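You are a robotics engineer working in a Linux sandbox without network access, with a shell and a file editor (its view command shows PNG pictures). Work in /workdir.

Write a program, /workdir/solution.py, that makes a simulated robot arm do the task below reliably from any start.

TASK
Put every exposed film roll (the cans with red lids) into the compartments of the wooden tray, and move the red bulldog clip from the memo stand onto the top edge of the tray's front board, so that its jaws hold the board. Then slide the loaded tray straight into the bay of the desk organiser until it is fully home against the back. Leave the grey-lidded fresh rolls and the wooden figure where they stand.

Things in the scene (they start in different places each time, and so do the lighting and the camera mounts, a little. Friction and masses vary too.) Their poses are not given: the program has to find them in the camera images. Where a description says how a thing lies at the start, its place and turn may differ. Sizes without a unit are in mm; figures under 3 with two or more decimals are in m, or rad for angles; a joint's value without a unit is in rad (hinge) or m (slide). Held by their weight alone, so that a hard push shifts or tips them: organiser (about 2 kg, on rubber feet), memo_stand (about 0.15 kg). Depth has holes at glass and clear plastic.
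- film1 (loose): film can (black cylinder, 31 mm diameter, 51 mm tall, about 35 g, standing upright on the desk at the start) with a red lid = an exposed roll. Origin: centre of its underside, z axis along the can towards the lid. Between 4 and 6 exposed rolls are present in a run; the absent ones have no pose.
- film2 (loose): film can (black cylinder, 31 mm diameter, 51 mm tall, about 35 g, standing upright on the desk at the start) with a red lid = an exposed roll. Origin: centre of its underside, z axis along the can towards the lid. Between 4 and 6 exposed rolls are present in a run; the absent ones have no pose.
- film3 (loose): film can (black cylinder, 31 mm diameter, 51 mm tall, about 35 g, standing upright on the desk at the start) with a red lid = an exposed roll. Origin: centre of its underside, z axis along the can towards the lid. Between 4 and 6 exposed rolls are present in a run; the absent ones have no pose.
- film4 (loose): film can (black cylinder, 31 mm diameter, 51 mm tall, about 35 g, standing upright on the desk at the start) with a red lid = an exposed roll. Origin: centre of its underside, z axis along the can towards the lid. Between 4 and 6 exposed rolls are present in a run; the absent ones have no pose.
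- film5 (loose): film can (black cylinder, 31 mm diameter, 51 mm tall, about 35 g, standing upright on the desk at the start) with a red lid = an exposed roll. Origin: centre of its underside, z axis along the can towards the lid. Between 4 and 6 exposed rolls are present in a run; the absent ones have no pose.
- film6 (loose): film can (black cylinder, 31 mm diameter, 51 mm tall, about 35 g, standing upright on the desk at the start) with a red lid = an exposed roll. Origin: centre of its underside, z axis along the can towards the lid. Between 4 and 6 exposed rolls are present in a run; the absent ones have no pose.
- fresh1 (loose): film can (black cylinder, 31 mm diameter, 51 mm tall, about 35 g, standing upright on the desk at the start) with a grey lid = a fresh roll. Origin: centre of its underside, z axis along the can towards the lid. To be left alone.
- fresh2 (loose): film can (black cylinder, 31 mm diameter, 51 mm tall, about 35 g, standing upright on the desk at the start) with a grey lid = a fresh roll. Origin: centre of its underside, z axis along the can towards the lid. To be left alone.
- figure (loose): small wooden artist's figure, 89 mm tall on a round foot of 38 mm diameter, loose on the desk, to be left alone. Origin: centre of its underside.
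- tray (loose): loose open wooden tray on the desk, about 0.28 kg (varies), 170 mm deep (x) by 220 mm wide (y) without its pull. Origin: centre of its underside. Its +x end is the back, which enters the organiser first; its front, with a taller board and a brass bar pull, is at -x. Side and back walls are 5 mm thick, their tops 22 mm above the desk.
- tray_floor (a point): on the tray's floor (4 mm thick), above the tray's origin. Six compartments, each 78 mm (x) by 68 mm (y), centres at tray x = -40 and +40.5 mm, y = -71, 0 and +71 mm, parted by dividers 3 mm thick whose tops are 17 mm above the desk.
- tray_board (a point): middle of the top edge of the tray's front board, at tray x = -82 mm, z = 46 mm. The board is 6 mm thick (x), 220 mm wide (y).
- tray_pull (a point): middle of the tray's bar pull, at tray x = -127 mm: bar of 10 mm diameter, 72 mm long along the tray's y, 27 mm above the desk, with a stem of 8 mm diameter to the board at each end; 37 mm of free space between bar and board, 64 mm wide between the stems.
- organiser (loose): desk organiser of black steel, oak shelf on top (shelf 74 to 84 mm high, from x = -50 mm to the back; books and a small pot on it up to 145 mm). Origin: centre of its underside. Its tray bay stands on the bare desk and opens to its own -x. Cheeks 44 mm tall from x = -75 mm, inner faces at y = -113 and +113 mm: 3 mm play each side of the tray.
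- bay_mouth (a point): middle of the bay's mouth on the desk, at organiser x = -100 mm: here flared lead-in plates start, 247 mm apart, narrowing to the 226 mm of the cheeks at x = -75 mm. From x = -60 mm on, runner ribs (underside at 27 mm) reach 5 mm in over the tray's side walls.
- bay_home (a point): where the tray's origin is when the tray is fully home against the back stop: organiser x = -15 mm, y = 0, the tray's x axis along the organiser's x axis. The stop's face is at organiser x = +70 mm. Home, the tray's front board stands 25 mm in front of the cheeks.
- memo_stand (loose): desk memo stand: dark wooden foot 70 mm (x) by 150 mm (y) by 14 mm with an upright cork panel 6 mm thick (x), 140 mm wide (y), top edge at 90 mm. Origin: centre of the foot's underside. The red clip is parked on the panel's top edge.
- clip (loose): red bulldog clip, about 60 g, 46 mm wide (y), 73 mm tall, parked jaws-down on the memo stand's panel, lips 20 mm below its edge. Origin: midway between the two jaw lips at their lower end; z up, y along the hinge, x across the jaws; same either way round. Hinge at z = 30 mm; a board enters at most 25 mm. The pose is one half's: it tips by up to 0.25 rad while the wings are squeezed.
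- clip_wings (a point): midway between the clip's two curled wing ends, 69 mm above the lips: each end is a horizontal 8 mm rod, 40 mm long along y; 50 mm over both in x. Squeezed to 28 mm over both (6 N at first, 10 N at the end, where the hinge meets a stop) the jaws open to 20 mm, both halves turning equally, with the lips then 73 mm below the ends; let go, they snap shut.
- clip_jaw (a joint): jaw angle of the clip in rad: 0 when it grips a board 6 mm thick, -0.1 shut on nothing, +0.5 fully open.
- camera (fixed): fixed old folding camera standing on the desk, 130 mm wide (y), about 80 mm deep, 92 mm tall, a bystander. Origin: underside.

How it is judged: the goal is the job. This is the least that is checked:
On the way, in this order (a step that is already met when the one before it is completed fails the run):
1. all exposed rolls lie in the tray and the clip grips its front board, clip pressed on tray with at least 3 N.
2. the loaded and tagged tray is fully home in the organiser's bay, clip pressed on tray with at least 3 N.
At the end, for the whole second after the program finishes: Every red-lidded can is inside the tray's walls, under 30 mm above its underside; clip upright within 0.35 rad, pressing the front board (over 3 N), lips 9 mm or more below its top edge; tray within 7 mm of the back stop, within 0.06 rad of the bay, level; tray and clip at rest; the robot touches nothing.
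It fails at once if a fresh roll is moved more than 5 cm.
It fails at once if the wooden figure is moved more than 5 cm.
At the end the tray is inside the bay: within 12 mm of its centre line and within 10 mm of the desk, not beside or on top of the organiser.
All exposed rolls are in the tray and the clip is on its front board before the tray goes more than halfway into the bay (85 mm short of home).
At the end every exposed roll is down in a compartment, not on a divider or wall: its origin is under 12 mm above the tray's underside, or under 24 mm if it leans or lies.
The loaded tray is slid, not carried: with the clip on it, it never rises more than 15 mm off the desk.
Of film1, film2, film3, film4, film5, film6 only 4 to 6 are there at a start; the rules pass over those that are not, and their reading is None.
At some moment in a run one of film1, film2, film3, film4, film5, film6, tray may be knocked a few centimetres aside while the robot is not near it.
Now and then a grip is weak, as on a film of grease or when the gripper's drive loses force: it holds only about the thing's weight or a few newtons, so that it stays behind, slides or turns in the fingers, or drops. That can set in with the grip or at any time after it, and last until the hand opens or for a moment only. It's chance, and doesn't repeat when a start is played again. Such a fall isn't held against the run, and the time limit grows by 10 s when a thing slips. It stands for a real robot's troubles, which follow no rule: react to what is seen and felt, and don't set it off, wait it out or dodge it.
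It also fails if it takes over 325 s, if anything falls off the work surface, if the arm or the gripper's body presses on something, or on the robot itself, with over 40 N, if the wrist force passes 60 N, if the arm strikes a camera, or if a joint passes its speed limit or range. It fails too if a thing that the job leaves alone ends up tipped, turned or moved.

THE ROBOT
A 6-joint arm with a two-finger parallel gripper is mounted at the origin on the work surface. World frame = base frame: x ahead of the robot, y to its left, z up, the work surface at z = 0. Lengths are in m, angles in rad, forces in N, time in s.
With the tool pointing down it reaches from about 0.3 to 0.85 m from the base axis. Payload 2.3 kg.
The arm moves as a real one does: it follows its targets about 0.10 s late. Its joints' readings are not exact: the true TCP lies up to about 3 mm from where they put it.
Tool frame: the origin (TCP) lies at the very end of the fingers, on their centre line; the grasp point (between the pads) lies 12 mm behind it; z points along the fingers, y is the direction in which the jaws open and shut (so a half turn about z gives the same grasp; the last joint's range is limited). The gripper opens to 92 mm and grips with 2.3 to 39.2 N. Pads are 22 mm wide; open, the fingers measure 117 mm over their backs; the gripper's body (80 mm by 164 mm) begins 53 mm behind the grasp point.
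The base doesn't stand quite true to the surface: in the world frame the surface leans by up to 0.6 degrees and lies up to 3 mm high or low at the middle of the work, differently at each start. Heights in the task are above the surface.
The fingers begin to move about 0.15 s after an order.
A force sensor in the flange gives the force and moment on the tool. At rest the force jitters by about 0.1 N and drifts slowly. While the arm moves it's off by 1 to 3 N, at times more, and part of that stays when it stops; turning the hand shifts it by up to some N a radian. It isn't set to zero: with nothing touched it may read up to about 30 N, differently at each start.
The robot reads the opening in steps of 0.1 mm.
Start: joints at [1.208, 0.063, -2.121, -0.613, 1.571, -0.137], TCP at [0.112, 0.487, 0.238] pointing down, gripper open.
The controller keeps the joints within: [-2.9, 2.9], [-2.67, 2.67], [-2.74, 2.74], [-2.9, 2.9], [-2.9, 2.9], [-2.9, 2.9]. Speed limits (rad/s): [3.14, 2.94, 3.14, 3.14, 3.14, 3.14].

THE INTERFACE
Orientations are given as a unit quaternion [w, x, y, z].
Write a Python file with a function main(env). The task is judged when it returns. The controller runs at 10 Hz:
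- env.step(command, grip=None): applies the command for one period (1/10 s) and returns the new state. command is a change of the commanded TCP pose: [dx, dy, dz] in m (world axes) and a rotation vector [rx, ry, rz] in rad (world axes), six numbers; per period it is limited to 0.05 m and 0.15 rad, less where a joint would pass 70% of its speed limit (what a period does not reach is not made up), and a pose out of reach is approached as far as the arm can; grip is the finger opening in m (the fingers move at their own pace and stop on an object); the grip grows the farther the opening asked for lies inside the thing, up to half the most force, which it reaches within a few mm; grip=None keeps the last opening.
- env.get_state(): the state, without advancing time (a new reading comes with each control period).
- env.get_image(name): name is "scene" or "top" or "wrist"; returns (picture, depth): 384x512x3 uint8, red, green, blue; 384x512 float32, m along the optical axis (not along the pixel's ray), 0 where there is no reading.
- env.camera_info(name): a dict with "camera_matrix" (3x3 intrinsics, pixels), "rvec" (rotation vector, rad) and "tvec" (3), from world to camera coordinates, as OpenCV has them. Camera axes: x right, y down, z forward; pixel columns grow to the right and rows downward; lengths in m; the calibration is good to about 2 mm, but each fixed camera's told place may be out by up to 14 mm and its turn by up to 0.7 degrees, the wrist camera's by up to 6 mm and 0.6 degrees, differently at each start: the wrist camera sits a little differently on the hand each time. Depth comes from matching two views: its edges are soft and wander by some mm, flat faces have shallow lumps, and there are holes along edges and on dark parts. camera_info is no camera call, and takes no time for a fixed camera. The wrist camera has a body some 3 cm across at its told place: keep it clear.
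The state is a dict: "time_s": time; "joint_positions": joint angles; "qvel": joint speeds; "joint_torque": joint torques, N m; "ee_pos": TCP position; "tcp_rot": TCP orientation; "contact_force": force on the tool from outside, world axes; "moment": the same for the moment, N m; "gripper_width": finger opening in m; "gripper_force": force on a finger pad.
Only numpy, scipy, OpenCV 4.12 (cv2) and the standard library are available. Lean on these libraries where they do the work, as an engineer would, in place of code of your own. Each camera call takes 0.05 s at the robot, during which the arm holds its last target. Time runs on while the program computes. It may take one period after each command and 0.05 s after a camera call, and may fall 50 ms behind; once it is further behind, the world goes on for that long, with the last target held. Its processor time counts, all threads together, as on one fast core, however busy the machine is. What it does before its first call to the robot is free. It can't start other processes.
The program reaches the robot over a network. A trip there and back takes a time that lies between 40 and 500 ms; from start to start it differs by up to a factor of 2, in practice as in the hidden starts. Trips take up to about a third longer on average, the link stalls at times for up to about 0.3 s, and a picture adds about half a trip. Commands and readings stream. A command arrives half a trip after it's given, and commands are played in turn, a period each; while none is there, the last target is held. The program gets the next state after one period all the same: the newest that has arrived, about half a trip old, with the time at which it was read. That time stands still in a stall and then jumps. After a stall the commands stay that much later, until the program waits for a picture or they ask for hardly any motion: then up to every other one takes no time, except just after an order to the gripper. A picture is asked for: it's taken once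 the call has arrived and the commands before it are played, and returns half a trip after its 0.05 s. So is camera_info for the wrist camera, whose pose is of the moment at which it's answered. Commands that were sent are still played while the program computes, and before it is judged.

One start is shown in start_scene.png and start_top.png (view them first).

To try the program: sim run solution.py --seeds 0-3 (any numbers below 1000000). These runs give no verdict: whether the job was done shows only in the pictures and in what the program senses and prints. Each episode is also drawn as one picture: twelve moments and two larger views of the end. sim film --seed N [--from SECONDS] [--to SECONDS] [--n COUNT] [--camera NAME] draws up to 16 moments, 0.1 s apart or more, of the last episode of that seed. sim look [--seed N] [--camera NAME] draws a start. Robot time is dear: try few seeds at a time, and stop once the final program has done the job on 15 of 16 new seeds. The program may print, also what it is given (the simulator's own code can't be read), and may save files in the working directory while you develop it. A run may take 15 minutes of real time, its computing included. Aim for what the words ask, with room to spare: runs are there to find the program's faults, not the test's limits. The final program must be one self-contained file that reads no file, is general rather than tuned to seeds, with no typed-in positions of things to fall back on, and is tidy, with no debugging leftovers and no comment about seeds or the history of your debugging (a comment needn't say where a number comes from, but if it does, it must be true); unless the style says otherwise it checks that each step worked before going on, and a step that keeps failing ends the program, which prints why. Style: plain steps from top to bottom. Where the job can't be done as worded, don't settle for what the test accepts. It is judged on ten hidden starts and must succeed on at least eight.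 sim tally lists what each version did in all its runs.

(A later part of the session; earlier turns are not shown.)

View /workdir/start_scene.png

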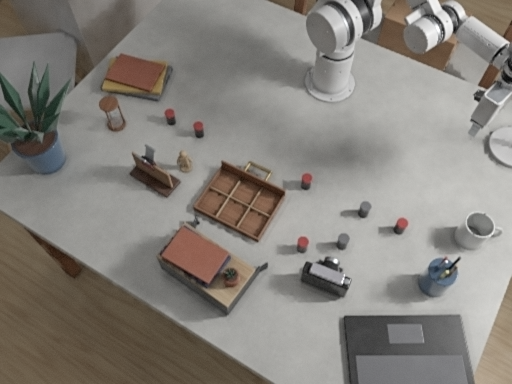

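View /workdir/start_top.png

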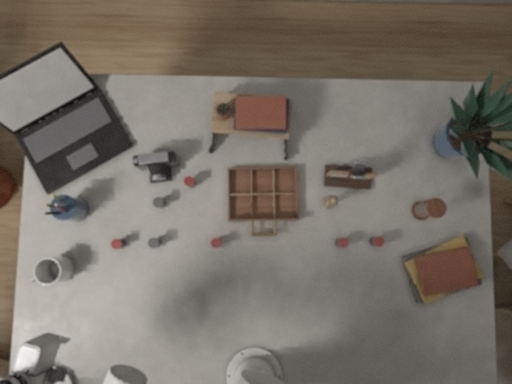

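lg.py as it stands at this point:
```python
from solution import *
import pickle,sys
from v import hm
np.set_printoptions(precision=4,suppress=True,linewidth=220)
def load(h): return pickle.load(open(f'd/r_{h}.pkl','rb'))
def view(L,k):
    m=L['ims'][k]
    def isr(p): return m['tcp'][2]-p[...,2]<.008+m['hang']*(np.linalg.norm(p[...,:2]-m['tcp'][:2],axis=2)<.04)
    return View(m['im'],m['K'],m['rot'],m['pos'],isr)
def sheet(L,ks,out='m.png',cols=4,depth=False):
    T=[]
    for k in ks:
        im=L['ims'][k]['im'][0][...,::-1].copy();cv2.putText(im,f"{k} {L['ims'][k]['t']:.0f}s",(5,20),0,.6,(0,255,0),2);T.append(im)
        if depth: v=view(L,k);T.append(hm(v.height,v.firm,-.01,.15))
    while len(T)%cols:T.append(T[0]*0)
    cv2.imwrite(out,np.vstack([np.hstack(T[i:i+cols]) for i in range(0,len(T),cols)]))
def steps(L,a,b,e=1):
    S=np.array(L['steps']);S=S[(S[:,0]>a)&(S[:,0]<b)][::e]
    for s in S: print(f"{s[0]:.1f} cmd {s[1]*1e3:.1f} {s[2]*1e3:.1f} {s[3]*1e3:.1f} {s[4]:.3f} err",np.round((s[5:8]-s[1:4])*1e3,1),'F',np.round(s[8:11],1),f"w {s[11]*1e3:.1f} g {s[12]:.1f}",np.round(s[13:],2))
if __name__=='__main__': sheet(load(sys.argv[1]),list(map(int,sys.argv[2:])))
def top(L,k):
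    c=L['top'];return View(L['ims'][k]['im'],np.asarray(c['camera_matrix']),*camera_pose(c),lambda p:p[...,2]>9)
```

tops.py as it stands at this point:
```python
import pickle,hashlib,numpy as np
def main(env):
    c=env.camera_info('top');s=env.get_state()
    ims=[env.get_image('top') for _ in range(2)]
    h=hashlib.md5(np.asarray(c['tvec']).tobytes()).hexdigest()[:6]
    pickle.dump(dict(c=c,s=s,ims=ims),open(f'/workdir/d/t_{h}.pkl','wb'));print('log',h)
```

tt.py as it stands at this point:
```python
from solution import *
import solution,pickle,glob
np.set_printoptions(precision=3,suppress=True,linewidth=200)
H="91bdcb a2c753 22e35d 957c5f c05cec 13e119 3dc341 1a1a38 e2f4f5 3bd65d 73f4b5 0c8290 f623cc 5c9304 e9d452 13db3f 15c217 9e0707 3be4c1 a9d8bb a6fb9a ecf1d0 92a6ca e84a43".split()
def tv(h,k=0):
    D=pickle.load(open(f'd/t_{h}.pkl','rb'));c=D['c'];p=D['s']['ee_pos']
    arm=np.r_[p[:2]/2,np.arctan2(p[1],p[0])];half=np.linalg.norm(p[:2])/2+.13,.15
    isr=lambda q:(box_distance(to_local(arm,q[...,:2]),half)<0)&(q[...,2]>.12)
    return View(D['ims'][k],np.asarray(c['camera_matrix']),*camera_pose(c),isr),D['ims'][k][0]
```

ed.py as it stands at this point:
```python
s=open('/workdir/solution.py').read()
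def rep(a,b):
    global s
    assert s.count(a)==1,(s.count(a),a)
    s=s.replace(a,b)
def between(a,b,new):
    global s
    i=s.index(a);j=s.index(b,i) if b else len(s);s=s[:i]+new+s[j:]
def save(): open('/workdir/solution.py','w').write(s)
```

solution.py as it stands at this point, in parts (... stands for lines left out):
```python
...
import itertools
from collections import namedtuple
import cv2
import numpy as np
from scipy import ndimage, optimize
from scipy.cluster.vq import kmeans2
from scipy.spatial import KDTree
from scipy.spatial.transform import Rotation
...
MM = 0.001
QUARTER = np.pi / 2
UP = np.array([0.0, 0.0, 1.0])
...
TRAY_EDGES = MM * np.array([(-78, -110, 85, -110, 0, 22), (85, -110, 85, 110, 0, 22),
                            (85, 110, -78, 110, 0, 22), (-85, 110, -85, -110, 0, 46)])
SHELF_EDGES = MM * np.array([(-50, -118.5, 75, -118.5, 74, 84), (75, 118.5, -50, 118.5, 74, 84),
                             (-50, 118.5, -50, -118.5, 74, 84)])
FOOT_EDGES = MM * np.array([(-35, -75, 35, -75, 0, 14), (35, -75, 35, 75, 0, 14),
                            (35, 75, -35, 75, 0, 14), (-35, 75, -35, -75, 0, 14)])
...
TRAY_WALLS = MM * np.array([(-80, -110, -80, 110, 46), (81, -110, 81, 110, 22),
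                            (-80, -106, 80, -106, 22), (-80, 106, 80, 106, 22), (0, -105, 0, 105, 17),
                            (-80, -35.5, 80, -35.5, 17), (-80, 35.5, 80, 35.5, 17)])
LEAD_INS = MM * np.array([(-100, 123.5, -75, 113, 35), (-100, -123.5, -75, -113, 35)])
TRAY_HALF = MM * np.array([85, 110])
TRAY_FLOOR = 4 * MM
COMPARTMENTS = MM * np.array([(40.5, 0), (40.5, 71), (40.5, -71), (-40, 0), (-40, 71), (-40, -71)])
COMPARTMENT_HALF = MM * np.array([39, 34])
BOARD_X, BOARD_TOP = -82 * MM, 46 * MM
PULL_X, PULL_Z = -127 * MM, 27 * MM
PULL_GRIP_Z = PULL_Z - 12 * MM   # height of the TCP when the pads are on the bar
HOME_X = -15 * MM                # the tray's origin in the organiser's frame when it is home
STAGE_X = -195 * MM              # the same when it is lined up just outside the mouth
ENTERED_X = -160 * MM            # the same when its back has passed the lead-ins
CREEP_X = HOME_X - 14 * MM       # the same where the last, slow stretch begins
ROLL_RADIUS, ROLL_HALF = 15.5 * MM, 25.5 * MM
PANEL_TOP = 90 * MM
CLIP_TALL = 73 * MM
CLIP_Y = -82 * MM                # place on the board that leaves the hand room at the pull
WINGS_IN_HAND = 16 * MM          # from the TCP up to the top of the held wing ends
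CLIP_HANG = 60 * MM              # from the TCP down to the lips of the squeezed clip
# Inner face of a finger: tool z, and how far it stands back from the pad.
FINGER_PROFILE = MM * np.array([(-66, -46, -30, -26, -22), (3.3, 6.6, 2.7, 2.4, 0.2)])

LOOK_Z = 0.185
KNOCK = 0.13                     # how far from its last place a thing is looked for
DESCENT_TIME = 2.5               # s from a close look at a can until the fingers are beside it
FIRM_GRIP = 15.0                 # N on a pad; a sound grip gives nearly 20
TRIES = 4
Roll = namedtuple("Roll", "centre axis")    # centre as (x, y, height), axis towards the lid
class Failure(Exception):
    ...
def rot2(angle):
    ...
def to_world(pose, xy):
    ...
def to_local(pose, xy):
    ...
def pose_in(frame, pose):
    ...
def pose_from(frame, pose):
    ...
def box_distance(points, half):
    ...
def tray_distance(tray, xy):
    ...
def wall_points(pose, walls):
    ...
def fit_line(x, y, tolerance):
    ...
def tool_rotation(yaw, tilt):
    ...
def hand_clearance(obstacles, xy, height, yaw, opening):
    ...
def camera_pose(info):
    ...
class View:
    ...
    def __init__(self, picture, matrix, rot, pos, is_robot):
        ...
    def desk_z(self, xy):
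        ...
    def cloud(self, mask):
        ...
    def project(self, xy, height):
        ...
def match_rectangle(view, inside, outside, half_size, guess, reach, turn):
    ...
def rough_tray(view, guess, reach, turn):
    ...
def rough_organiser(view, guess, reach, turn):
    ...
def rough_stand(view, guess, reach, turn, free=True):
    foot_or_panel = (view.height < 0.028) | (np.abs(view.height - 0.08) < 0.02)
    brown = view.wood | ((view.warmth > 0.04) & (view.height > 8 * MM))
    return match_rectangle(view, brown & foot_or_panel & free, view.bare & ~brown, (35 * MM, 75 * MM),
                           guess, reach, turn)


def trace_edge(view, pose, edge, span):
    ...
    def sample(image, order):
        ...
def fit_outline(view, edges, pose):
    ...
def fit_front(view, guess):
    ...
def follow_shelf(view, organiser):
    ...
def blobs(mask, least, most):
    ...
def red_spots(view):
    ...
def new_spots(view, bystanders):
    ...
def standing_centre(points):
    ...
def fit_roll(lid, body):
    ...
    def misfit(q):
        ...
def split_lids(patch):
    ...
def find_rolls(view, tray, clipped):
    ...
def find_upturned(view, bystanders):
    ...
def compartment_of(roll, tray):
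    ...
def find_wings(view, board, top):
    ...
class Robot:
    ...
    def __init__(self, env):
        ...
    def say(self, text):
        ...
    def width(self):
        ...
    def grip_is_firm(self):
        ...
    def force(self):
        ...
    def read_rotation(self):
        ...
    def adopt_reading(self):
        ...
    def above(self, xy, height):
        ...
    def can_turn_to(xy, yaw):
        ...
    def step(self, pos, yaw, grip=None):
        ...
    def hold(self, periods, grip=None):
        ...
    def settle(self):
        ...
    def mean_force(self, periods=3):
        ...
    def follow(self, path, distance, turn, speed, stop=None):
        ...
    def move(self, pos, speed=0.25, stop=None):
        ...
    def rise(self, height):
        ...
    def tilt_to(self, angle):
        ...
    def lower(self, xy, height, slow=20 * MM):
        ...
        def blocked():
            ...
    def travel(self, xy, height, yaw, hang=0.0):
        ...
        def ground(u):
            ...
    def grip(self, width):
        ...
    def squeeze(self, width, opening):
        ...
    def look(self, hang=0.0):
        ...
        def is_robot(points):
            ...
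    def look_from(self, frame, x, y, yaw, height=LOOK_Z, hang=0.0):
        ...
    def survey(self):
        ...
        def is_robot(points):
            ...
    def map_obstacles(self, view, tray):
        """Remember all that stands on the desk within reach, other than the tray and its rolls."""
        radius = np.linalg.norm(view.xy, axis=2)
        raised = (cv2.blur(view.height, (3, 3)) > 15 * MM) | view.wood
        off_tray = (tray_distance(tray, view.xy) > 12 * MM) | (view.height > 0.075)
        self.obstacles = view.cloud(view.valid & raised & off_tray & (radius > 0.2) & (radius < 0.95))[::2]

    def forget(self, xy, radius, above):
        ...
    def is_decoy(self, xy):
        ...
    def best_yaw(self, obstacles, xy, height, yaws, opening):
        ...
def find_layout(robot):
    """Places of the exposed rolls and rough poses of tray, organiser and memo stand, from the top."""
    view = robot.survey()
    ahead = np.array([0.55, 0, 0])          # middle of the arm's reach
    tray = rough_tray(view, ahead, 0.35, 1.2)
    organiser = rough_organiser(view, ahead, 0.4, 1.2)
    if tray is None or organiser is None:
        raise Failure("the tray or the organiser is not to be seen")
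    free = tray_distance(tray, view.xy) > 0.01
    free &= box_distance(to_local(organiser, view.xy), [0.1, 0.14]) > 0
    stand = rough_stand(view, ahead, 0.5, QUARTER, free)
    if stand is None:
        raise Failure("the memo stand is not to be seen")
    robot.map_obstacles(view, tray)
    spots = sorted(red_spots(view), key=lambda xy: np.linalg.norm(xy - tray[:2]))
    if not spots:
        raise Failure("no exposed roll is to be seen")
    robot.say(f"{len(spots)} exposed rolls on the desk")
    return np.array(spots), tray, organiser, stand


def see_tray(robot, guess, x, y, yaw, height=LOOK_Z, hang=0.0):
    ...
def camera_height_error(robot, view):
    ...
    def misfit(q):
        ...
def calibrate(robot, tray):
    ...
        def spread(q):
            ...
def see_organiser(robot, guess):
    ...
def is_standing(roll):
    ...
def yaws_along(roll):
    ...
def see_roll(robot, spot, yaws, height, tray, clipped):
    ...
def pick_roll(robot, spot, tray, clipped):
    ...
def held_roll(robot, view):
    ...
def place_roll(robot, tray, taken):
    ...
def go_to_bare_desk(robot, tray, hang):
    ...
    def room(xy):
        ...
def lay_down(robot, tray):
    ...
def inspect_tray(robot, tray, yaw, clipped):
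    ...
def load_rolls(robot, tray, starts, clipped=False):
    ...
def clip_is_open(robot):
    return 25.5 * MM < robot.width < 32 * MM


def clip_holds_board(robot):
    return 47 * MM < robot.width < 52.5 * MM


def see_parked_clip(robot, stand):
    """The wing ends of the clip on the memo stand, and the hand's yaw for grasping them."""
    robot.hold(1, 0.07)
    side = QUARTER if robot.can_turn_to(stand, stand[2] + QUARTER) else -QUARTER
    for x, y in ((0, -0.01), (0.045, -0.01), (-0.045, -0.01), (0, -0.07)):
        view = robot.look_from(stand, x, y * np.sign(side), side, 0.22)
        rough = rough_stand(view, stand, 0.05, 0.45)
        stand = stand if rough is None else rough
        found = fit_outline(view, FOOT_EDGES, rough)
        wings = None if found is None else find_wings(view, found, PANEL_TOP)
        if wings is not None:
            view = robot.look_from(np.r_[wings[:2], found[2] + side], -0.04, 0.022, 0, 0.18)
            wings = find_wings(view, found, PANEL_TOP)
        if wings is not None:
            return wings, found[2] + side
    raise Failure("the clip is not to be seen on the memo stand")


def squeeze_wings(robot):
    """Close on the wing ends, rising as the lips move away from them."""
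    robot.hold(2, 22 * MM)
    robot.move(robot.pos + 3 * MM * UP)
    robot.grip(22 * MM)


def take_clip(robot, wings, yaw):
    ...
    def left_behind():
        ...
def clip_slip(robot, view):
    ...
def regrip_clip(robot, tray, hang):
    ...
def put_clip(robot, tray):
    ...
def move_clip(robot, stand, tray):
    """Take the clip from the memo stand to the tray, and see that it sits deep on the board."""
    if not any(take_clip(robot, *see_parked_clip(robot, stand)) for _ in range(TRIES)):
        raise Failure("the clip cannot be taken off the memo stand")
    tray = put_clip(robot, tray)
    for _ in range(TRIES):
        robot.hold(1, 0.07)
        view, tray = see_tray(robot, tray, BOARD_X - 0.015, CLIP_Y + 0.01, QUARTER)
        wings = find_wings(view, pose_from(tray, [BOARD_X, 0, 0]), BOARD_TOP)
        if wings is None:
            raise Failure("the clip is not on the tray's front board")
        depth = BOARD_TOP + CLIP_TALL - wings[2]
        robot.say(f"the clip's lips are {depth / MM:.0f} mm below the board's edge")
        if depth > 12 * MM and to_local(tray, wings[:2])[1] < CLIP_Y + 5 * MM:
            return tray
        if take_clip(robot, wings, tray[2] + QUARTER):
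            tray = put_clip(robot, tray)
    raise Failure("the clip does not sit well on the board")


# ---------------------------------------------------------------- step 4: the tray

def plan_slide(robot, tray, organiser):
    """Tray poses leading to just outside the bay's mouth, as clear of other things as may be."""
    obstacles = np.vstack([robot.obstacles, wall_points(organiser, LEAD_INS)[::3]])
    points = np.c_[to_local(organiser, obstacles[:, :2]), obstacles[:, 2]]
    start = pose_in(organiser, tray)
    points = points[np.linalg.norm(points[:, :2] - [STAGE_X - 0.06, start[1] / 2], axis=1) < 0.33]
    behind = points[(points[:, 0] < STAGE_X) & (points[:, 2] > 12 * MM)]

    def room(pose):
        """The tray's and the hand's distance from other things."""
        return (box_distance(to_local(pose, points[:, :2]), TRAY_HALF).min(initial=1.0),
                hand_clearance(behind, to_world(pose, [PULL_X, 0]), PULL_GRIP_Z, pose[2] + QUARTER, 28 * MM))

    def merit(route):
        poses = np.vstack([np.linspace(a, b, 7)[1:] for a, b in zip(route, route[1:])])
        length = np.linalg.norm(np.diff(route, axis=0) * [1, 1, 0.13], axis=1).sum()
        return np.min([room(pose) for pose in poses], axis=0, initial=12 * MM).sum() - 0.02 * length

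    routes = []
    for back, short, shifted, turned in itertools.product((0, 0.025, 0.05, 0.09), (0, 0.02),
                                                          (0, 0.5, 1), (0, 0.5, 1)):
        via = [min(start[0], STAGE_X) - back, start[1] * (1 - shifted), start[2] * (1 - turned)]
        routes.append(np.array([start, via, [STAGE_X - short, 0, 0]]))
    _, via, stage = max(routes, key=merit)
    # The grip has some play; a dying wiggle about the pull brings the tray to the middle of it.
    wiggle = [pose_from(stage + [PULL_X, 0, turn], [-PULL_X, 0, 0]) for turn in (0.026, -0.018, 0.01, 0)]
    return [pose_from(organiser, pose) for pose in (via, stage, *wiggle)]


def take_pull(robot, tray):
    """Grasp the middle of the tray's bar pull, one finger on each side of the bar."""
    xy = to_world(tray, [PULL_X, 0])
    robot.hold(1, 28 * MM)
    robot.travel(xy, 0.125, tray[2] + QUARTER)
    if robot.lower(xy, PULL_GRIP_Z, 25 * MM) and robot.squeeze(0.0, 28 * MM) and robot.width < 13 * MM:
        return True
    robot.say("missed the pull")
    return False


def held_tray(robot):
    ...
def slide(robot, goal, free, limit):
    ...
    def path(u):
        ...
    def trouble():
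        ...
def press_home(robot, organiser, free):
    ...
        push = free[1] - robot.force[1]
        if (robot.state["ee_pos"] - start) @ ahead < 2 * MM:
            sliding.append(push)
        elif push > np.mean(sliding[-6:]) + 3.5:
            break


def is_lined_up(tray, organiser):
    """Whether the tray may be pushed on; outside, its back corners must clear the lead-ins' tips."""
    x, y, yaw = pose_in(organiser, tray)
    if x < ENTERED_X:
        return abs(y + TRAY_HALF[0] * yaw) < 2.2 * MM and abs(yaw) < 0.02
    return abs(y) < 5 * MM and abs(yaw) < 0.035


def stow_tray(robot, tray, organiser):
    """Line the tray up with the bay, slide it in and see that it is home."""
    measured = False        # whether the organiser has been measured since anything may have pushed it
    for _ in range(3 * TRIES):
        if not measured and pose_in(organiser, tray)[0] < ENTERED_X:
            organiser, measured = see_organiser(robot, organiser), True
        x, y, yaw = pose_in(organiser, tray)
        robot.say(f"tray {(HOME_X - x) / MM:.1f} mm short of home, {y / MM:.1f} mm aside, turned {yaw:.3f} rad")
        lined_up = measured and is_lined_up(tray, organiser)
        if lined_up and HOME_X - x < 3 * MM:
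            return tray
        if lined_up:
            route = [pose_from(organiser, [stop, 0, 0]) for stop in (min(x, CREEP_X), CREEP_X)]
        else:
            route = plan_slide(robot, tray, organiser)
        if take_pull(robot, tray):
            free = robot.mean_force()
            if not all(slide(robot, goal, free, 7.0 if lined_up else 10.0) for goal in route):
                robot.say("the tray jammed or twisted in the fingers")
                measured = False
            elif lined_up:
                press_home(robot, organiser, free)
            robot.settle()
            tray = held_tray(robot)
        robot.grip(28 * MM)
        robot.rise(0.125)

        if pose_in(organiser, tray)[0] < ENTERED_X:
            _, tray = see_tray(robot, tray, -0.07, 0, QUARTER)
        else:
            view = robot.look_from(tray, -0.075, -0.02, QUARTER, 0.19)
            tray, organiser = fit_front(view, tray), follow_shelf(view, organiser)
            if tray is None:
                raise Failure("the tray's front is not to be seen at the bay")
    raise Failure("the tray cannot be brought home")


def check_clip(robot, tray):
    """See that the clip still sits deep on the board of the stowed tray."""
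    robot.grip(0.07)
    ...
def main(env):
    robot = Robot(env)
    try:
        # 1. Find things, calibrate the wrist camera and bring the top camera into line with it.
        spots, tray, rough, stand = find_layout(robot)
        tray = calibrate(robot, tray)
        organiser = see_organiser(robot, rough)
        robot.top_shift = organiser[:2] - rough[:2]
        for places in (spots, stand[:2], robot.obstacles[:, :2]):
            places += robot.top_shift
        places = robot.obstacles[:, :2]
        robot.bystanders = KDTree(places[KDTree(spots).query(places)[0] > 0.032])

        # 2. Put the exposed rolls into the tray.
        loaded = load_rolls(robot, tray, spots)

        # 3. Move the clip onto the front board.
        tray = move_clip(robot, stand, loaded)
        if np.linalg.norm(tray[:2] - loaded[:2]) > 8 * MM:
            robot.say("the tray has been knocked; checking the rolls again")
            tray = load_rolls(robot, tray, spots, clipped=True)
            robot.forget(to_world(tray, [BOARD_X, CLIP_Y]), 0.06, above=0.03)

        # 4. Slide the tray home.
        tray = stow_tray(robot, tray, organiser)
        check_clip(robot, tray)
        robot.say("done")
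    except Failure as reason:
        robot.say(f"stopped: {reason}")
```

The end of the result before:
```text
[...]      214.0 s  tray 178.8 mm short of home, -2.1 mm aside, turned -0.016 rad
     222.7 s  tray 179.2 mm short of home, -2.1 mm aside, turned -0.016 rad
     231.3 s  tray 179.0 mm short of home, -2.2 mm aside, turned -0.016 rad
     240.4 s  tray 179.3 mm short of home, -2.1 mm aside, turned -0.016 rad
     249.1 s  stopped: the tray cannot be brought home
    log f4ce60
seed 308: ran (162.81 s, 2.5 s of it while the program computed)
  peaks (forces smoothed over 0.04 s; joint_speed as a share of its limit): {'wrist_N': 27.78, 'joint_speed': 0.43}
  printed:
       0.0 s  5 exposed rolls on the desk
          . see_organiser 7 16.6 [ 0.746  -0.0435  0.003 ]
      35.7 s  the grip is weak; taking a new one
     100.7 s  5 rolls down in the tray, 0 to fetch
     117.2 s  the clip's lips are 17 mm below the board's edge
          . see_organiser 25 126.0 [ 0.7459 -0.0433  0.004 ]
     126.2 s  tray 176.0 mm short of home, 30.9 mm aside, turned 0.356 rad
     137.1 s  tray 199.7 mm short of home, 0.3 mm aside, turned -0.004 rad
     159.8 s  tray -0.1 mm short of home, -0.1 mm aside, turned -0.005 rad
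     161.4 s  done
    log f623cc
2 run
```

```bash
cd /workdir && python3 - <<'E'
from lg import *
L=load('f4ce60');org=np.array([0.7648,0.0403,0.1033]);n=len(L['ims'])
T=[]
for k in (28,29):
    v=view(L,k);loc=to_local(org,v.xy);m=v.valid&v.firm&(v.height>.008)&(loc[...,1]>.09)&(loc[...,1]<.16)&(loc[...,0]<-.108)&(loc[...,0]>-.3)&(v.chroma<.08)
    p=np.c_[loc[m],v.height[m]]
    for x in np.arange(-.26,-.1,.02):
        q=p[(p[:,0]>x)&(p[:,0]<x+.02)]
        if len(q)>10: print(k,round(x,2),len(q),np.percentile(q[:,1],[1,5,20]),np.percentile(q[:,2],[5,95]))
    T.append(cv2.resize(L['ims'][k]['im'][0][...,::-1],None,fx=1.8,fy=1.8,interpolation=cv2.INTER_CUBIC))
cv2.imwrite('m.png',np.hstack(T))
steps(L,153,157,2)
E
```

View /workdir/m.png

```text
28 -0.24 34 [0.1387 0.1392 0.1401] [0.0081 0.0095]
28 -0.18 1074 [0.1089 0.11   0.1137] [0.0774 0.0922]
28 -0.16 1763 [0.1097 0.1117 0.1167] [0.0203 0.0909]
29 -0.24 74 [0.14   0.1409 0.1428] [0.0081 0.0098]
29 -0.22 143 [0.1391 0.1395 0.1411] [0.0081 0.01  ]
29 -0.2 509 [0.1108 0.1128 0.1173] [0.0082 0.0865]
29 -0.18 1068 [0.1099 0.111  0.1146] [0.0778 0.0921]
29 -0.16 335 [0.111  0.1122 0.1149] [0.0776 0.0917]
153.0 cmd 444.8 7.3 30.1 1.656 err [0.7 0.  7. ] F [-2.2  8.6 12.2] w 28.0 g 0.0 [ 0.1  -0.38  0.11]
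153.2 cmd 444.8 7.3 23.0 1.656 err [0.4 0.1 6.3] F [-1.9  8.8 11.7] w 28.0 g 0.0 [ 0.1  -0.38  0.12]
153.4 cmd 444.8 7.3 18.3 1.656 err [0.4 0.1 4.4] F [-1.8  9.5 12.4] w 28.0 g 0.0 [ 0.13 -0.4   0.13]
153.6 cmd 444.8 7.3 17.6 1.656 err [0.4 0.1 0.8] F [-1.6  9.6 11.7] w 28.0 g 0.0 [ 0.1  -0.39  0.11]
153.8 cmd 444.8 7.3 17.6 1.656 err [0.6 0.  0.5] F [-1.6  9.5 11.9] w 28.0 g 0.0 [ 0.11 -0.39  0.12]
154.0 cmd 444.8 7.3 17.6 1.656 err [0.6 0.  0.5] F [-1.3  9.7 11.9] w 23.6 g 0.0 [ 0.11 -0.39  0.12]
154.2 cmd 444.8 7.3 17.6 1.656 err [0.6 0.  0.5] F [-1.8  8.9 13.2] w 9.4 g 19.6 [ 0.09 -0.3   0.13]
154.4 cmd 444.8 7.3 17.6 1.656 err [0.6 0.  0.5] F [-1.9  9.2 13.2] w 9.4 g 19.6 [ 0.1  -0.32  0.12]
154.6 cmd 444.8 7.3 17.6 1.656 err [0.6 0.  0.5] F [-1.8  8.6 13.5] w 9.4 g 19.6 [ 0.11 -0.3   0.12]
154.8 cmd 444.7 7.2 17.6 1.665 err [0.7 0.1 0.5] F [-1.8  9.1 13.5] w 9.4 g 19.6 [ 0.09 -0.28  0.13]
155.0 cmd 444.6 7.1 17.6 1.674 err [0.8 0.1 0.5] F [-2.3  9.5 13.8] w 9.4 g 19.6 [ 0.08 -0.41  0.04]
155.2 cmd 444.5 7.1 17.6 1.687 err [ 0.9 -0.1  0.5] F [-3.   8.7 13.9] w 9.4 g 19.7 [-0.03 -0.3  -0.02]
155.4 cmd 444.5 7.1 17.6 1.689 err [ 0.9 -0.2  0.6] F [-4.9  8.  15.5] w 9.4 g 19.9 [-0.22 -0.28 -0.14]
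155.6 cmd 444.6 7.1 17.6 1.656 err [ 0.9 -0.1  0.7] F [-3.5  9.9 15.8] w 9.4 g 19.8 [-0.13 -0.52 -0.07]
155.8 cmd 444.6 7.1 17.6 1.684 err [ 0.7 -0.   0.6] F [-3.2 10.6 14.8] w 9.4 g 19.6 [ 0.07 -0.5   0.1 ]
156.0 cmd 444.6 7.1 17.6 1.674 err [ 0.7 -0.1  0.6] F [-3.5  9.8 15. ] w 9.4 g 19.8 [-0.07 -0.48 -0.07]
156.2 cmd 444.6 7.1 17.6 1.674 err [ 0.7 -0.   0.6] F [-3.4 10.6 14.8] w 9.4 g 19.7 [-0.07 -0.51 -0.01]
156.4 cmd 444.6 7.1 17.6 1.674 err [ 0.7 -0.1  0.6] F [-3.3 10.3 15. ] w 9.4 g 19.7 [-0.05 -0.51 -0.01]
156.6 cmd 444.6 7.1 17.6 1.674 err [ 0.7 -0.   0.6] F [-2.6  9.4 11.2] w 24.8 g 0.0 [ 0.11 -0.39  0.15]
156.8 cmd 444.6 7.1 23.7 1.674 err [ 0.7 -0.  -5.5] F [-2.5  9.2 11.5] w 28.0 g 0.0 [ 0.11 -0.37  0.14]
```

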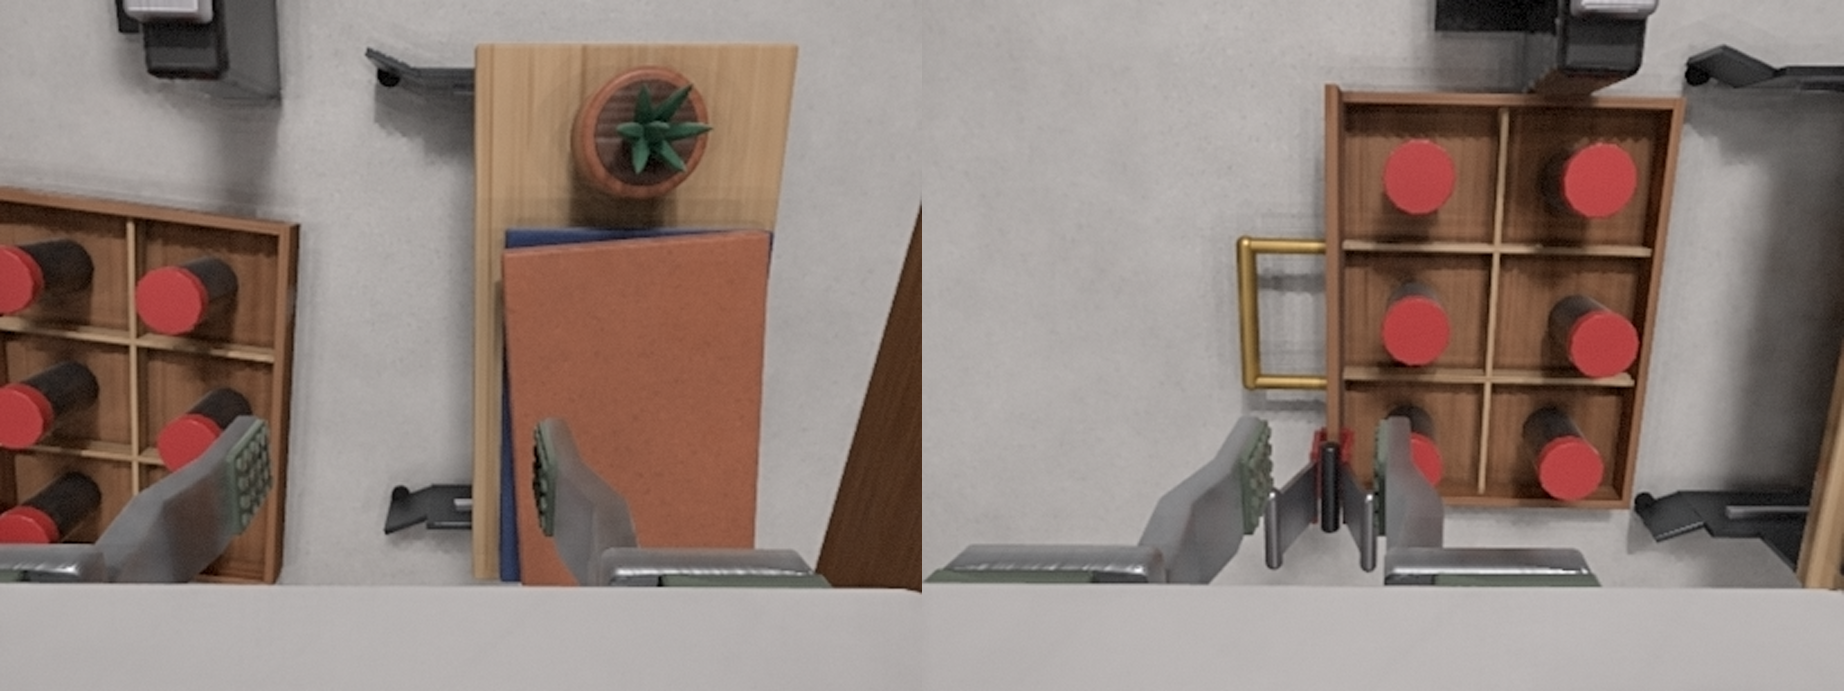

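```bash
cd /workdir && sed -i 's/range(2)/range(1)/' tops.py && sim run tops.py --seeds 600-639 | grep -c log; sim run tops.py --seeds 505 | grep log; python3 - <<'E'
from tt import *
import os
res=[]
for f in sorted(glob.glob('d/t_*.pkl')):
    h=f[4:10];v,_=tv(h);a=np.array([.55,0,0]);tray=rough_tray(v,a,.35,1.2);org=rough_organiser(v,a,.4,1.2)
    free=(tray_distance(tray,v.xy)>.01)&(box_distance(to_local(org,v.xy),[.1,.14])>0)
    st=rough_stand(v,a,.5,QUARTER,free)
    sp=red_spots(v)
    m=v.valid&(cv2.blur(v.height,(3,3))>.012)&(tray_distance(tray,v.xy)>.012)
    p=v.cloud(m);p=p[KDTree(sp).query(p[:,:2])[0]>.032];l=to_local(org,p[:,:2])
    k=(l[:,0]>-.29)&(l[:,0]<-.118)&(abs(l[:,1])<.2)
    if k.sum()<8: res.append((.09,h,0,0,len(sp),st is None));continue
    i=np.argsort(abs(l[k,1]))[5];near=np.linalg.norm(l[k]-l[k][i],axis=1)<.03
    res.append((round(abs(l[k,1][i])-.11,3),h,round(l[k,0][i],3),round(p[k][near,2].max(),3),len(sp),st is None))
for r in sorted(res)[:18]: print(*r)
print(len(res),np.bincount([r[4] for r in res]),sum(r[5] for r in res))
E
```

```text
40
    log f4ce60
-0.108 bf54b3 -0.119 0.003 6 False
-0.106 21f6a1 -0.198 0.005 4 False
-0.106 4fddd1 -0.137 0.005 4 False
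-0.106 59e2ff -0.237 0.005 6 False
-0.104 cd2cab -0.184 0.001 5 False
-0.103 eb2214 -0.226 0.007 4 False
-0.101 3be4c1 -0.167 0.092 6 False
-0.1 17e82e -0.121 0.004 4 False
-0.099 48cc0c -0.131 -0.0 5 False
-0.096 13db3f -0.135 0.006 4 False
-0.09 e9d452 -0.142 0.006 4 False
-0.079 ddce27 -0.194 0.004 6 False
-0.077 eb092d -0.159 0.004 5 False
-0.066 193046 -0.12 0.001 6 False
-0.066 ecf1d0 -0.144 0.006 5 False
-0.063 5e344a -0.148 0.003 4 False
-0.059 353673 -0.122 -0.001 4 False
-0.057 37b4e8 -0.133 0.008 6 False
65 [ 0  0  0  0 24 21 20] 0
```

```bash
cd /workdir && python3 - <<'E'
from ed import *
rep("raised = (cv2.blur(view.height, (3, 3)) > 15 * MM) | view.wood","raised = (cv2.blur(np.where(view.valid, view.height, 0), (3, 3)) > 15 * MM) | view.wood")
save()
E
cat > cor.py <<'E'
from tt import *
class R: pass
def scene(h):
    v,_=tv(h);a=np.array([.55,0,0]);tray=rough_tray(v,a,.35,1.2);org=rough_organiser(v,a,.4,1.2)
    r=R();Robot.map_obstacles(r,v,tray);sp=red_spots(v)
    r.obstacles=r.obstacles[KDTree(sp).query(r.obstacles[:,:2])[0]>.032]
    return r,tray,org
HH=[f[4:10] for f in sorted(glob.glob('d/t_*.pkl'))]
if __name__=='__main__':
    res=[]
    for h in HH:
        r,tray,org=scene(h);p=r.obstacles;l=to_local(org,p[:,:2])
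        k=(l[:,0]>-.29)&(l[:,0]<-.118)&(abs(l[:,1])<.2)
        if k.sum()<8: continue
        i=np.argsort(abs(l[k,1]))[0];near=np.linalg.norm(l[k]-l[k][i],axis=1)<.03
        res.append((round(abs(l[k,1][i])-.11,3),h,round(l[k,0][i],3),round(p[k][near,2].max(),3),near.sum()))
    for r in sorted(res)[:22]: print(*r)
E
python3 cor.py
```

```text
-0.099 3be4c1 -0.175 0.093 69
-0.046 59e2ff -0.174 0.068 48
-0.026 398b11 -0.262 0.078 55
-0.017 73f4b5 -0.229 0.095 66
-0.003 f4ce60 -0.154 0.089 51
0.009 1c72fd -0.139 0.078 30
0.014 92a6ca -0.157 0.094 76
0.02 17e82e -0.229 0.099 82
0.025 a4fb42 -0.155 0.076 56
0.03 0c8290 -0.166 0.093 76
0.03 22e35d -0.275 0.087 58
0.035 5c9304 -0.142 0.093 74
0.037 777ee3 -0.283 0.054 29
0.037 ddce27 -0.225 0.075 67
0.04 0bf111 -0.136 0.079 50
0.04 cd2cab -0.156 0.096 90
0.045 3dc341 -0.12 0.092 48
0.045 42f96a -0.277 0.055 47
0.051 91bdcb -0.175 0.082 58
0.053 ecf1d0 -0.138 0.092 74
0.054 1a1a38 -0.17 0.076 42
0.057 a14c5e -0.265 0.086 47
```

```bash
cd /workdir && python3 - <<'E'
from cor import *
T=[]
for h in '3be4c1 59e2ff 398b11 73f4b5 f4ce60 1c72fd'.split():
    v,im=tv(h);r,tray,org=scene(h);im=cv2.resize(np.clip(im[...,::-1]*1.4,0,255).astype(np.uint8),None,fx=3,fy=3,interpolation=cv2.INTER_CUBIC)
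    px,_=v.project(to_world(org,np.array([(-.1,.11),(-.28,.11),(-.28,-.11),(-.1,-.11)])),0.0);cv2.polylines(im,[(px*3+1).astype(np.int32)],True,(0,255,0),1)
    c=(px.mean(0)*3).astype(int);im=im[c[1]-340:c[1]+220,c[0]-310:c[0]+310].copy();cv2.putText(im,h,(10,30),0,1,(0,255,0),2);T.append(im)
    print(h,pose_in(org,tray),org)
cv2.imwrite('m.png',np.vstack([np.hstack(T[:3]),np.hstack(T[3:])]))
E
```

View /workdir/m.png

```text
3be4c1 [-0.224 -0.14  -0.1  ] [0.774 0.12  0.   ]
59e2ff [-0.038 -0.263  0.15 ] [ 0.71   0.121 -0.05 ]
398b11 [-0.221  0.06  -0.05 ] [ 0.786 -0.045  0.05 ]
73f4b5 [-0.211 -0.095  0.1  ] [ 0.778  0.041 -0.05 ]
f4ce60 [-0.208 -0.07  -0.1  ] [0.77  0.051 0.1  ]
1c72fd [-0.213 -0.033 -0.3  ] [0.774 0.019 0.05 ]
```

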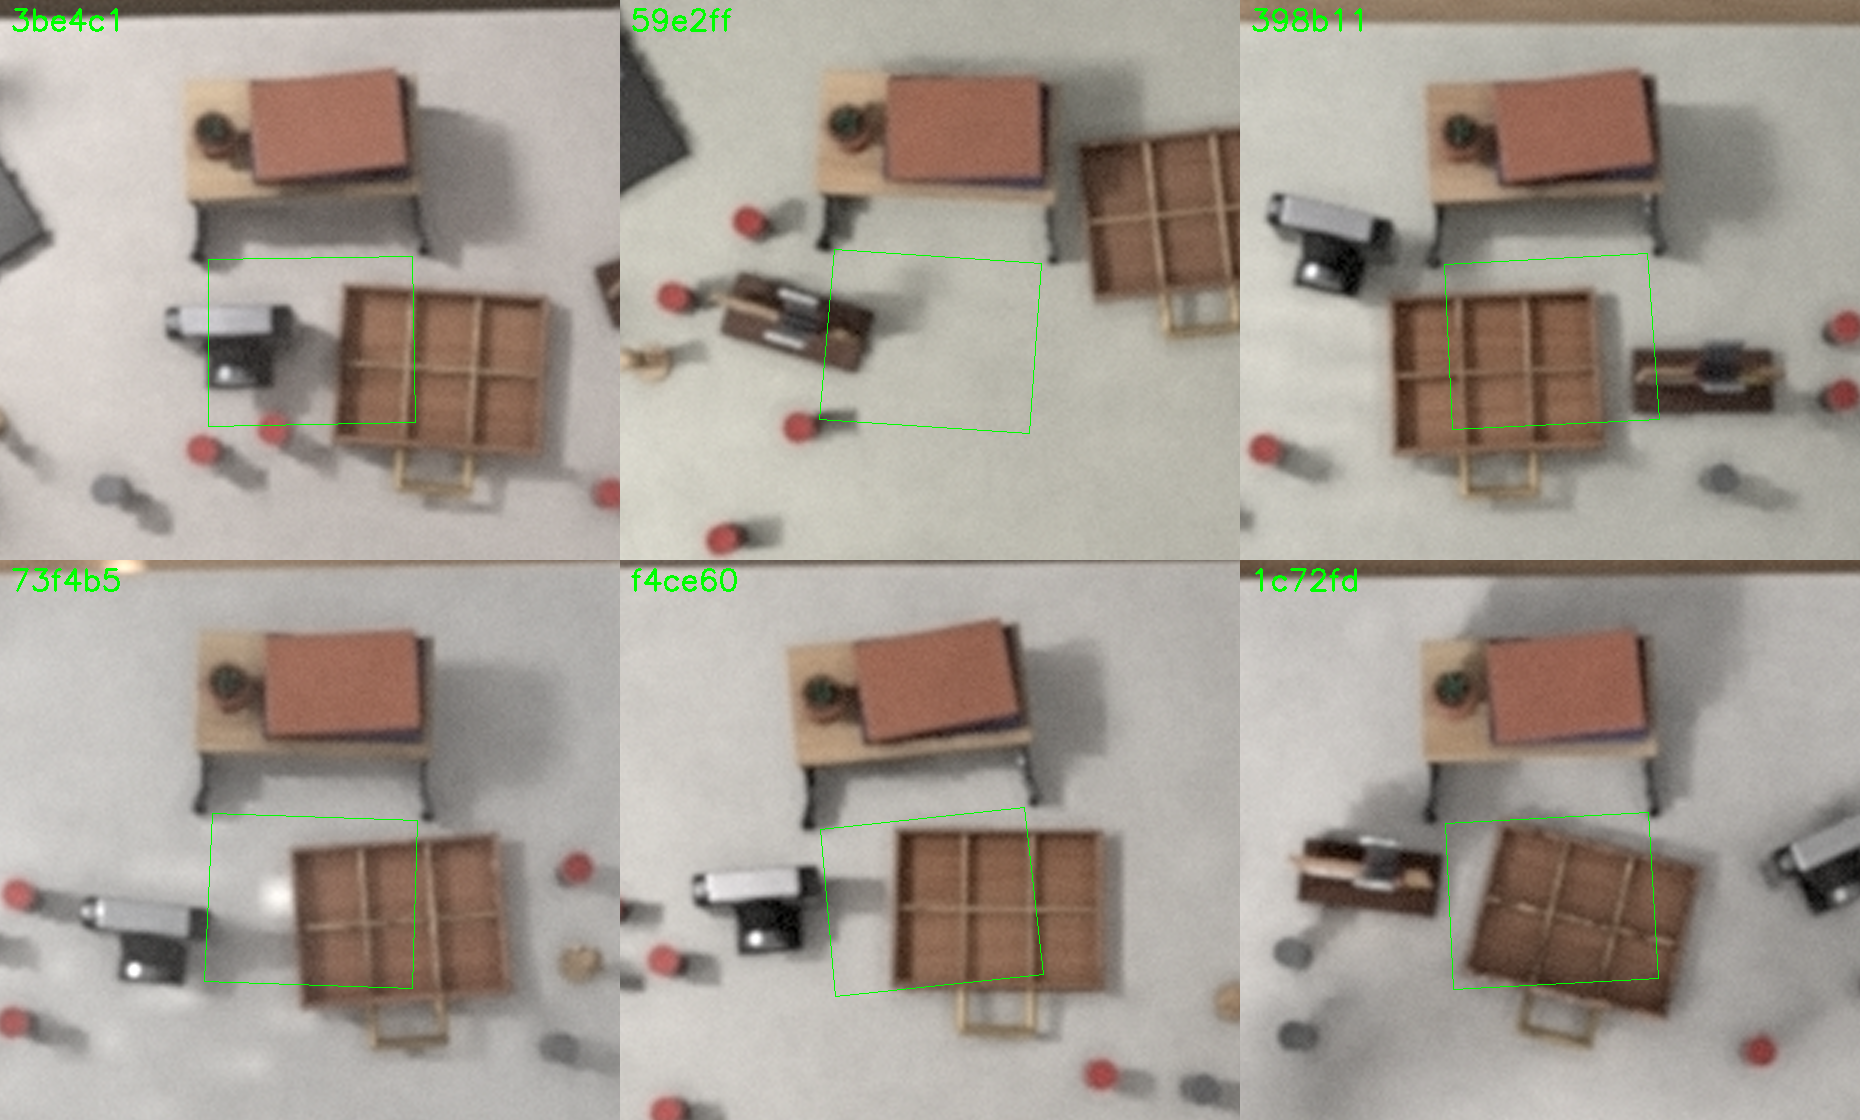

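```bash
cd /workdir && python3 - <<'E'
from ed import *
between('def see_parked_clip(robot, stand):','def squeeze_wings(robot):','''def stand_sightings(robot, stand):
    """Views of the memo stand from place after place, each with its pose and the yaw for grasping it."""
    robot.hold(1, 0.07)
    side = QUARTER if robot.can_turn_to(stand, stand[2] + QUARTER) else -QUARTER
    for x, y in ((0, -0.01), (0.045, -0.01), (-0.045, -0.01), (0, -0.07)):
        view = robot.look_from(stand, x, y * np.sign(side), side, 0.22)
        rough = rough_stand(view, stand, 0.08, 0.45)
        stand = stand if rough is None else rough
        found = fit_outline(view, FOOT_EDGES, rough)
        if found is not None:
            yield view, found, found[2] + side
    raise Failure("the memo stand or the clip on it is not to be seen")


def see_parked_clip(robot, stand):
    """The memo stand's pose, the wing ends of the clip on it, and the hand's yaw for grasping them."""
    for view, found, yaw in stand_sightings(robot, stand):
        wings = find_wings(view, found, PANEL_TOP)
        if wings is not None:
            view = robot.look_from(np.r_[wings[:2], yaw], -0.04, 0.022, 0, 0.18)
            wings = find_wings(view, found, PANEL_TOP)
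        if wings is not None:
            return found, wings, yaw


''')
rep('''    """Take the clip from the memo stand to the tray, and see that it sits deep on the board."""
    if not any(take_clip(robot, *see_parked_clip(robot, stand)) for _ in range(TRIES)):
        raise Failure''','''    """Take the clip from the memo stand to the tray and see that it sits deep; the poses of both."""
    for _ in range(TRIES):
        stand, wings, yaw = see_parked_clip(robot, stand)
        if take_clip(robot, wings, yaw):
            break
    else:
        raise Failure''')
rep('''CLIP_Y + 5 * MM:
            return tray''','''CLIP_Y + 5 * MM:
            return stand, tray''')
rep("0.5, QUARTER, free)","0.5, QUARTER, free)")
rep("view.bare & ~brown, (35 * MM, 75 * MM),\n                           guess, reach, turn)","view.bare & ~brown, FOOT_HALF, guess, reach, turn)")
rep("PANEL_TOP = 90 * MM\n","FOOT_HALF = MM * np.array([35, 75])\nPANEL_TOP = 90 * MM\n")

between('def plan_slide(robot, tray, organiser):','def take_pull(robot, tray):','''def poses_along(route):
    return np.vstack([np.linspace(a, b, 7)[1:] for a, b in zip(route, route[1:])])


def lane(x, skew):
    """The tray's pose on its way in: its back on the bay's axis, as skew as the mouth allows."""
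    limit = 2.5 * MM / max(x - MOUTH_X, MM)
    yaw = np.clip(skew, -limit, limit)
    return np.array([x, -TRAY_HALF[0] * yaw, yaw])


def plan_slide(robot, tray, organiser, skew=0.0):
    """Tray poses leading to just outside the bay's mouth, as clear of other things as may be."""
    obstacles = np.vstack([robot.obstacles, wall_points(organiser, LEAD_INS)[::3]])
    points = np.c_[to_local(organiser, obstacles[:, :2]), obstacles[:, 2]]
    start = pose_in(organiser, tray)
    points = points[np.linalg.norm(points[:, :2] - [STAGE_X - 0.06, start[1] / 2], axis=1) < 0.33]
    behind = points[(points[:, 0] < STAGE_X) & (points[:, 2] > 12 * MM)]

    def room(pose):
        """The tray's and the hand's distance from other things."""
        return (box_distance(to_local(pose, points[:, :2]), TRAY_HALF).min(initial=1.0),
                hand_clearance(behind, to_world(pose, [PULL_X, 0]), PULL_GRIP_Z, pose[2] + QUARTER, 28 * MM))

    def merit(route):
        length = np.linalg.norm(np.diff(route, axis=0) * [1, 1, 0.13], axis=1).sum()
        return np.min([room(pose) for pose in poses_along(route)], axis=0, initial=12 * MM).sum() - 0.02 * length

    routes = []
    for back, short, shifted, turned in itertools.product((0, 0.025, 0.05, 0.09), (0, 0.02),
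                                                          (0, 0.5, 1), (0, 0.5, 1)):
        via = [min(start[0], STAGE_X) - back, start[1] * (1 - shifted), start[2] * (1 - turned)]
        routes.append(np.array([start, via, lane(STAGE_X - short, skew)]))
    _, via, stage = max(routes, key=merit)
    # The grip has some play; a dying wiggle about the pull brings the tray to the middle of it.
    wiggle = [pose_from(pose_from(stage, [PULL_X, 0, turn]), [-PULL_X, 0, 0]) for turn in (0.026, -0.018, 0.01, 0)]
    return [pose_from(organiser, pose) for pose in (via, stage, *wiggle)]


def plan_stand_aside(robot, stand, tray, organiser):
    """Where to set the memo stand if it is in the tray's way, else None; the obstacles follow suit."""
    def outline(pose):
        return wall_points(pose, FOOT_EDGES)[::3] + PANEL_TOP * UP

    def plan_way():
        return poses_along([tray, *plan_slide(robot, tray, organiser)[:2], organiser])

    def gap(pose, way):
        points = outline(pose)[:, :2]
        return min(box_distance(to_local(passing, points), TRAY_HALF).min() for passing in way)

    others = robot.obstacles[box_distance(to_local(stand, robot.obstacles[:, :2]), FOOT_HALF) > 15 * MM]
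    robot.obstacles = np.vstack([others, outline(stand)])
    if gap(stand, plan_way()) > 2 * MM:
        return None
    robot.obstacles = others
    way = plan_way()
    around = np.vstack([others, wall_points(tray, TRAY_WALLS), wall_points(organiser, LEAD_INS)])[:, :2]
    around = around[np.linalg.norm(around - stand[:2], axis=1) < 0.22]

    def merit(pose):
        room = min(box_distance(to_local(p, around), FOOT_HALF).min(initial=1.0) for p in poses_along([stand, pose]))
        return min(gap(pose, way), 15 * MM) + min(room, 8 * MM) - 0.02 * np.linalg.norm(pose - stand)

    aside = max((stand + np.r_[rot2(k * np.pi / 8) @ [distance, 0], 0]
                 for k in range(16) for distance in (0.02, 0.04, 0.06, 0.08, 0.11)), key=merit)
    robot.obstacles = np.vstack([others, outline(aside)])
    return aside


def shift_stand(robot, stand, goal):
    """Take the memo stand by its panel and set it at another pose, carrying it just clear of the desk."""
    height = PANEL_TOP - 25 * MM
    for _ in range(TRIES):
        _, stand, yaw = next(stand_sightings(robot, stand))
        robot.say(f"the memo stand is {np.linalg.norm((goal - stand)[:2]) / MM:.1f} mm from where it should be")
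        if np.all(np.abs(goal - stand) < [1.5 * MM, 1.5 * MM, 0.015]):
            return
        robot.hold(1, 30 * MM)
        robot.travel(stand[:2], 0.125, yaw)
        if robot.lower(stand[:2], height, 30 * MM) and robot.squeeze(0.0, 30 * MM):
            change = goal - stand
            robot.follow(lambda u: np.r_[robot.above(stand[:2] + u * change[:2], height + 4 * MM * np.sin(np.pi * u)),
                                         yaw + u * change[2]], np.linalg.norm(change[:2]), abs(change[2]), 0.05)
            robot.settle()
            stand = goal
        robot.grip(30 * MM)
        robot.rise(0.15)
    raise Failure("the memo stand cannot be set where it should be")


''')
between('def is_lined_up(tray, organiser):','        if take_pull(robot, tray):','''def has_entered(tray, organiser):
    x, y, _ = pose_in(organiser, tray)
    return x > MOUTH_X + 20 * MM and abs(y) < 0.03


def check_approach(robot, organiser):
    """Stop if something that may not be moved stands well within the tray's way into the bay."""
    tall = to_local(organiser, robot.obstacles[robot.obstacles[:, 2] > 0.03, :2])
    if (box_distance(tall - [STAGE_X, 0], TRAY_HALF - 9 * MM) < 0).sum() > 8:
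        raise Failure("something stands in front of the bay, so the tray cannot be slid in")


def stow_tray(robot, tray, organiser):
    """Line the tray up with the bay, slide it in and see that it is home."""
    measured = False        # whether the organiser has been measured since anything may have pushed it
    misses, skew = 0, 0.0
    for _ in range(3 * TRIES):
        if not measured and not has_entered(tray, organiser):
            organiser, measured = see_organiser(robot, organiser), True
        x, y, yaw = pose_in(organiser, tray)
        robot.say(f"tray {(HOME_X - x) / MM:.1f} mm short of home, {y / MM:.1f} mm aside, turned {yaw:.3f} rad")
        back_aside = y + TRAY_HALF[0] * yaw
        if has_entered(tray, organiser):
            lined_up = measured and abs(y) < 5 * MM and abs(yaw) < 0.035
        else:               # the back corners have to clear the tips of the lead-ins
            lined_up = abs(back_aside) < 2.2 * MM and abs(yaw - skew) < 0.02
        if lined_up and HOME_X - x < 3 * MM:
            return tray

        if lined_up:
            stops = np.linspace(min(x, CREEP_X), CREEP_X, 6 if skew else 1)
            route = [pose_from(organiser, pose) for pose in (*(lane(stop, skew) for stop in stops), lane(CREEP_X, 0))]
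        else:
            misses += abs(back_aside) < 12 * MM and abs(yaw) < 0.06
            if misses == 2 and not skew:
                robot.say("something holds the tray off the bay's axis; entering a little askew")
                skew = -0.05 * np.sign(back_aside)
            route = plan_slide(robot, tray, organiser, skew)
''')
rep('''        if pose_in(organiser, tray)[0] < ENTERED_X:
            _, tray = see_tray(robot, tray, -0.07, 0, QUARTER)
        else:
            view = robot.look_from(tray, -0.075, -0.02, QUARTER, 0.19)
            tray, organiser = fit_front(view, tray), follow_shelf(view, organiser)
            if tray is None:
                raise Failure("the tray's front is not to be seen at the bay")
''','''        if has_entered(tray, organiser):
            view = robot.look_from(tray, -0.075, -0.02, QUARTER, 0.19)
            tray, organiser = fit_front(view, tray), follow_shelf(view, organiser)
            if tray is None:
                raise Failure("the tray's front is not to be seen at the bay")
        else:
            _, tray = see_tray(robot, tray, -0.07, 0, QUARTER)
''')
rep("ENTERED_X = -160 * MM            # the same when its back has passed the lead-ins","MOUTH_X = -180 * MM              # the same when its back is between the tips of the lead-ins")
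rep("tray = move_clip(robot, stand, loaded)","stand, tray = move_clip(robot, stand, loaded)")
rep('''        # 4. Slide the tray home.
        tray = stow_tray(robot, tray, organiser)
''','''        # 4. Slide the tray home; if the memo stand is in the way, set it aside for that long.
        aside = plan_stand_aside(robot, stand, tray, organiser)
        check_approach(robot, organiser)
        if aside is not None:
            shift_stand(robot, stand, aside)
        tray = stow_tray(robot, tray, organiser)
        if aside is not None:
            shift_stand(robot, aside, stand)
''')
save()
E
awk 'length>118{print FILENAME": "FNR": "length}' solution.py
python3 - <<'E'
from cor import *
import time
films={int(f[-7:-4]):cv2.resize(cv2.imread(f)[675:,600:],(512,384)).astype(float) for f in glob.glob('pics/film_*_6[0-3][0-9].png')}
for h in HH:
    v,im=tv(h);r,tray,org=scene(h);a=np.array([.55,0,0])
    free=(tray_distance(tray,v.xy)>.01)&(box_distance(to_local(org,v.xy),[.1,.14])>0)
    st=rough_stand(v,a,.5,QUARTER,free);t=time.process_time()
    aside=plan_stand_aside(r,st,tray,org);t=time.process_time()-t
    try: check_approach(r,org);b=''
    except Failure: b='BLOCKED'
    route=plan_slide(r,tray,org);room=min(box_distance(to_local(p,r.obstacles[:,:2]),TRAY_HALF).min() for p in poses_along([tray,*route[:2]]))
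    if aside is not None or b or room<.004:
        s=min(films,key=lambda k:abs(films[k]-im[...,::-1]).mean())
        print(h,s,round(abs(films[s]-im[...,::-1]).mean(),1),b,None if aside is None else (aside-st).round(3),round(t,2),'room',round(room,3),[pose_in(org,p) for p in (tray,*route[:2])])
E
```

```text
Traceback (most recent call last):
  File "<stdin>", line 13, in <module>
ValueError: min() iterable argument is empty
```

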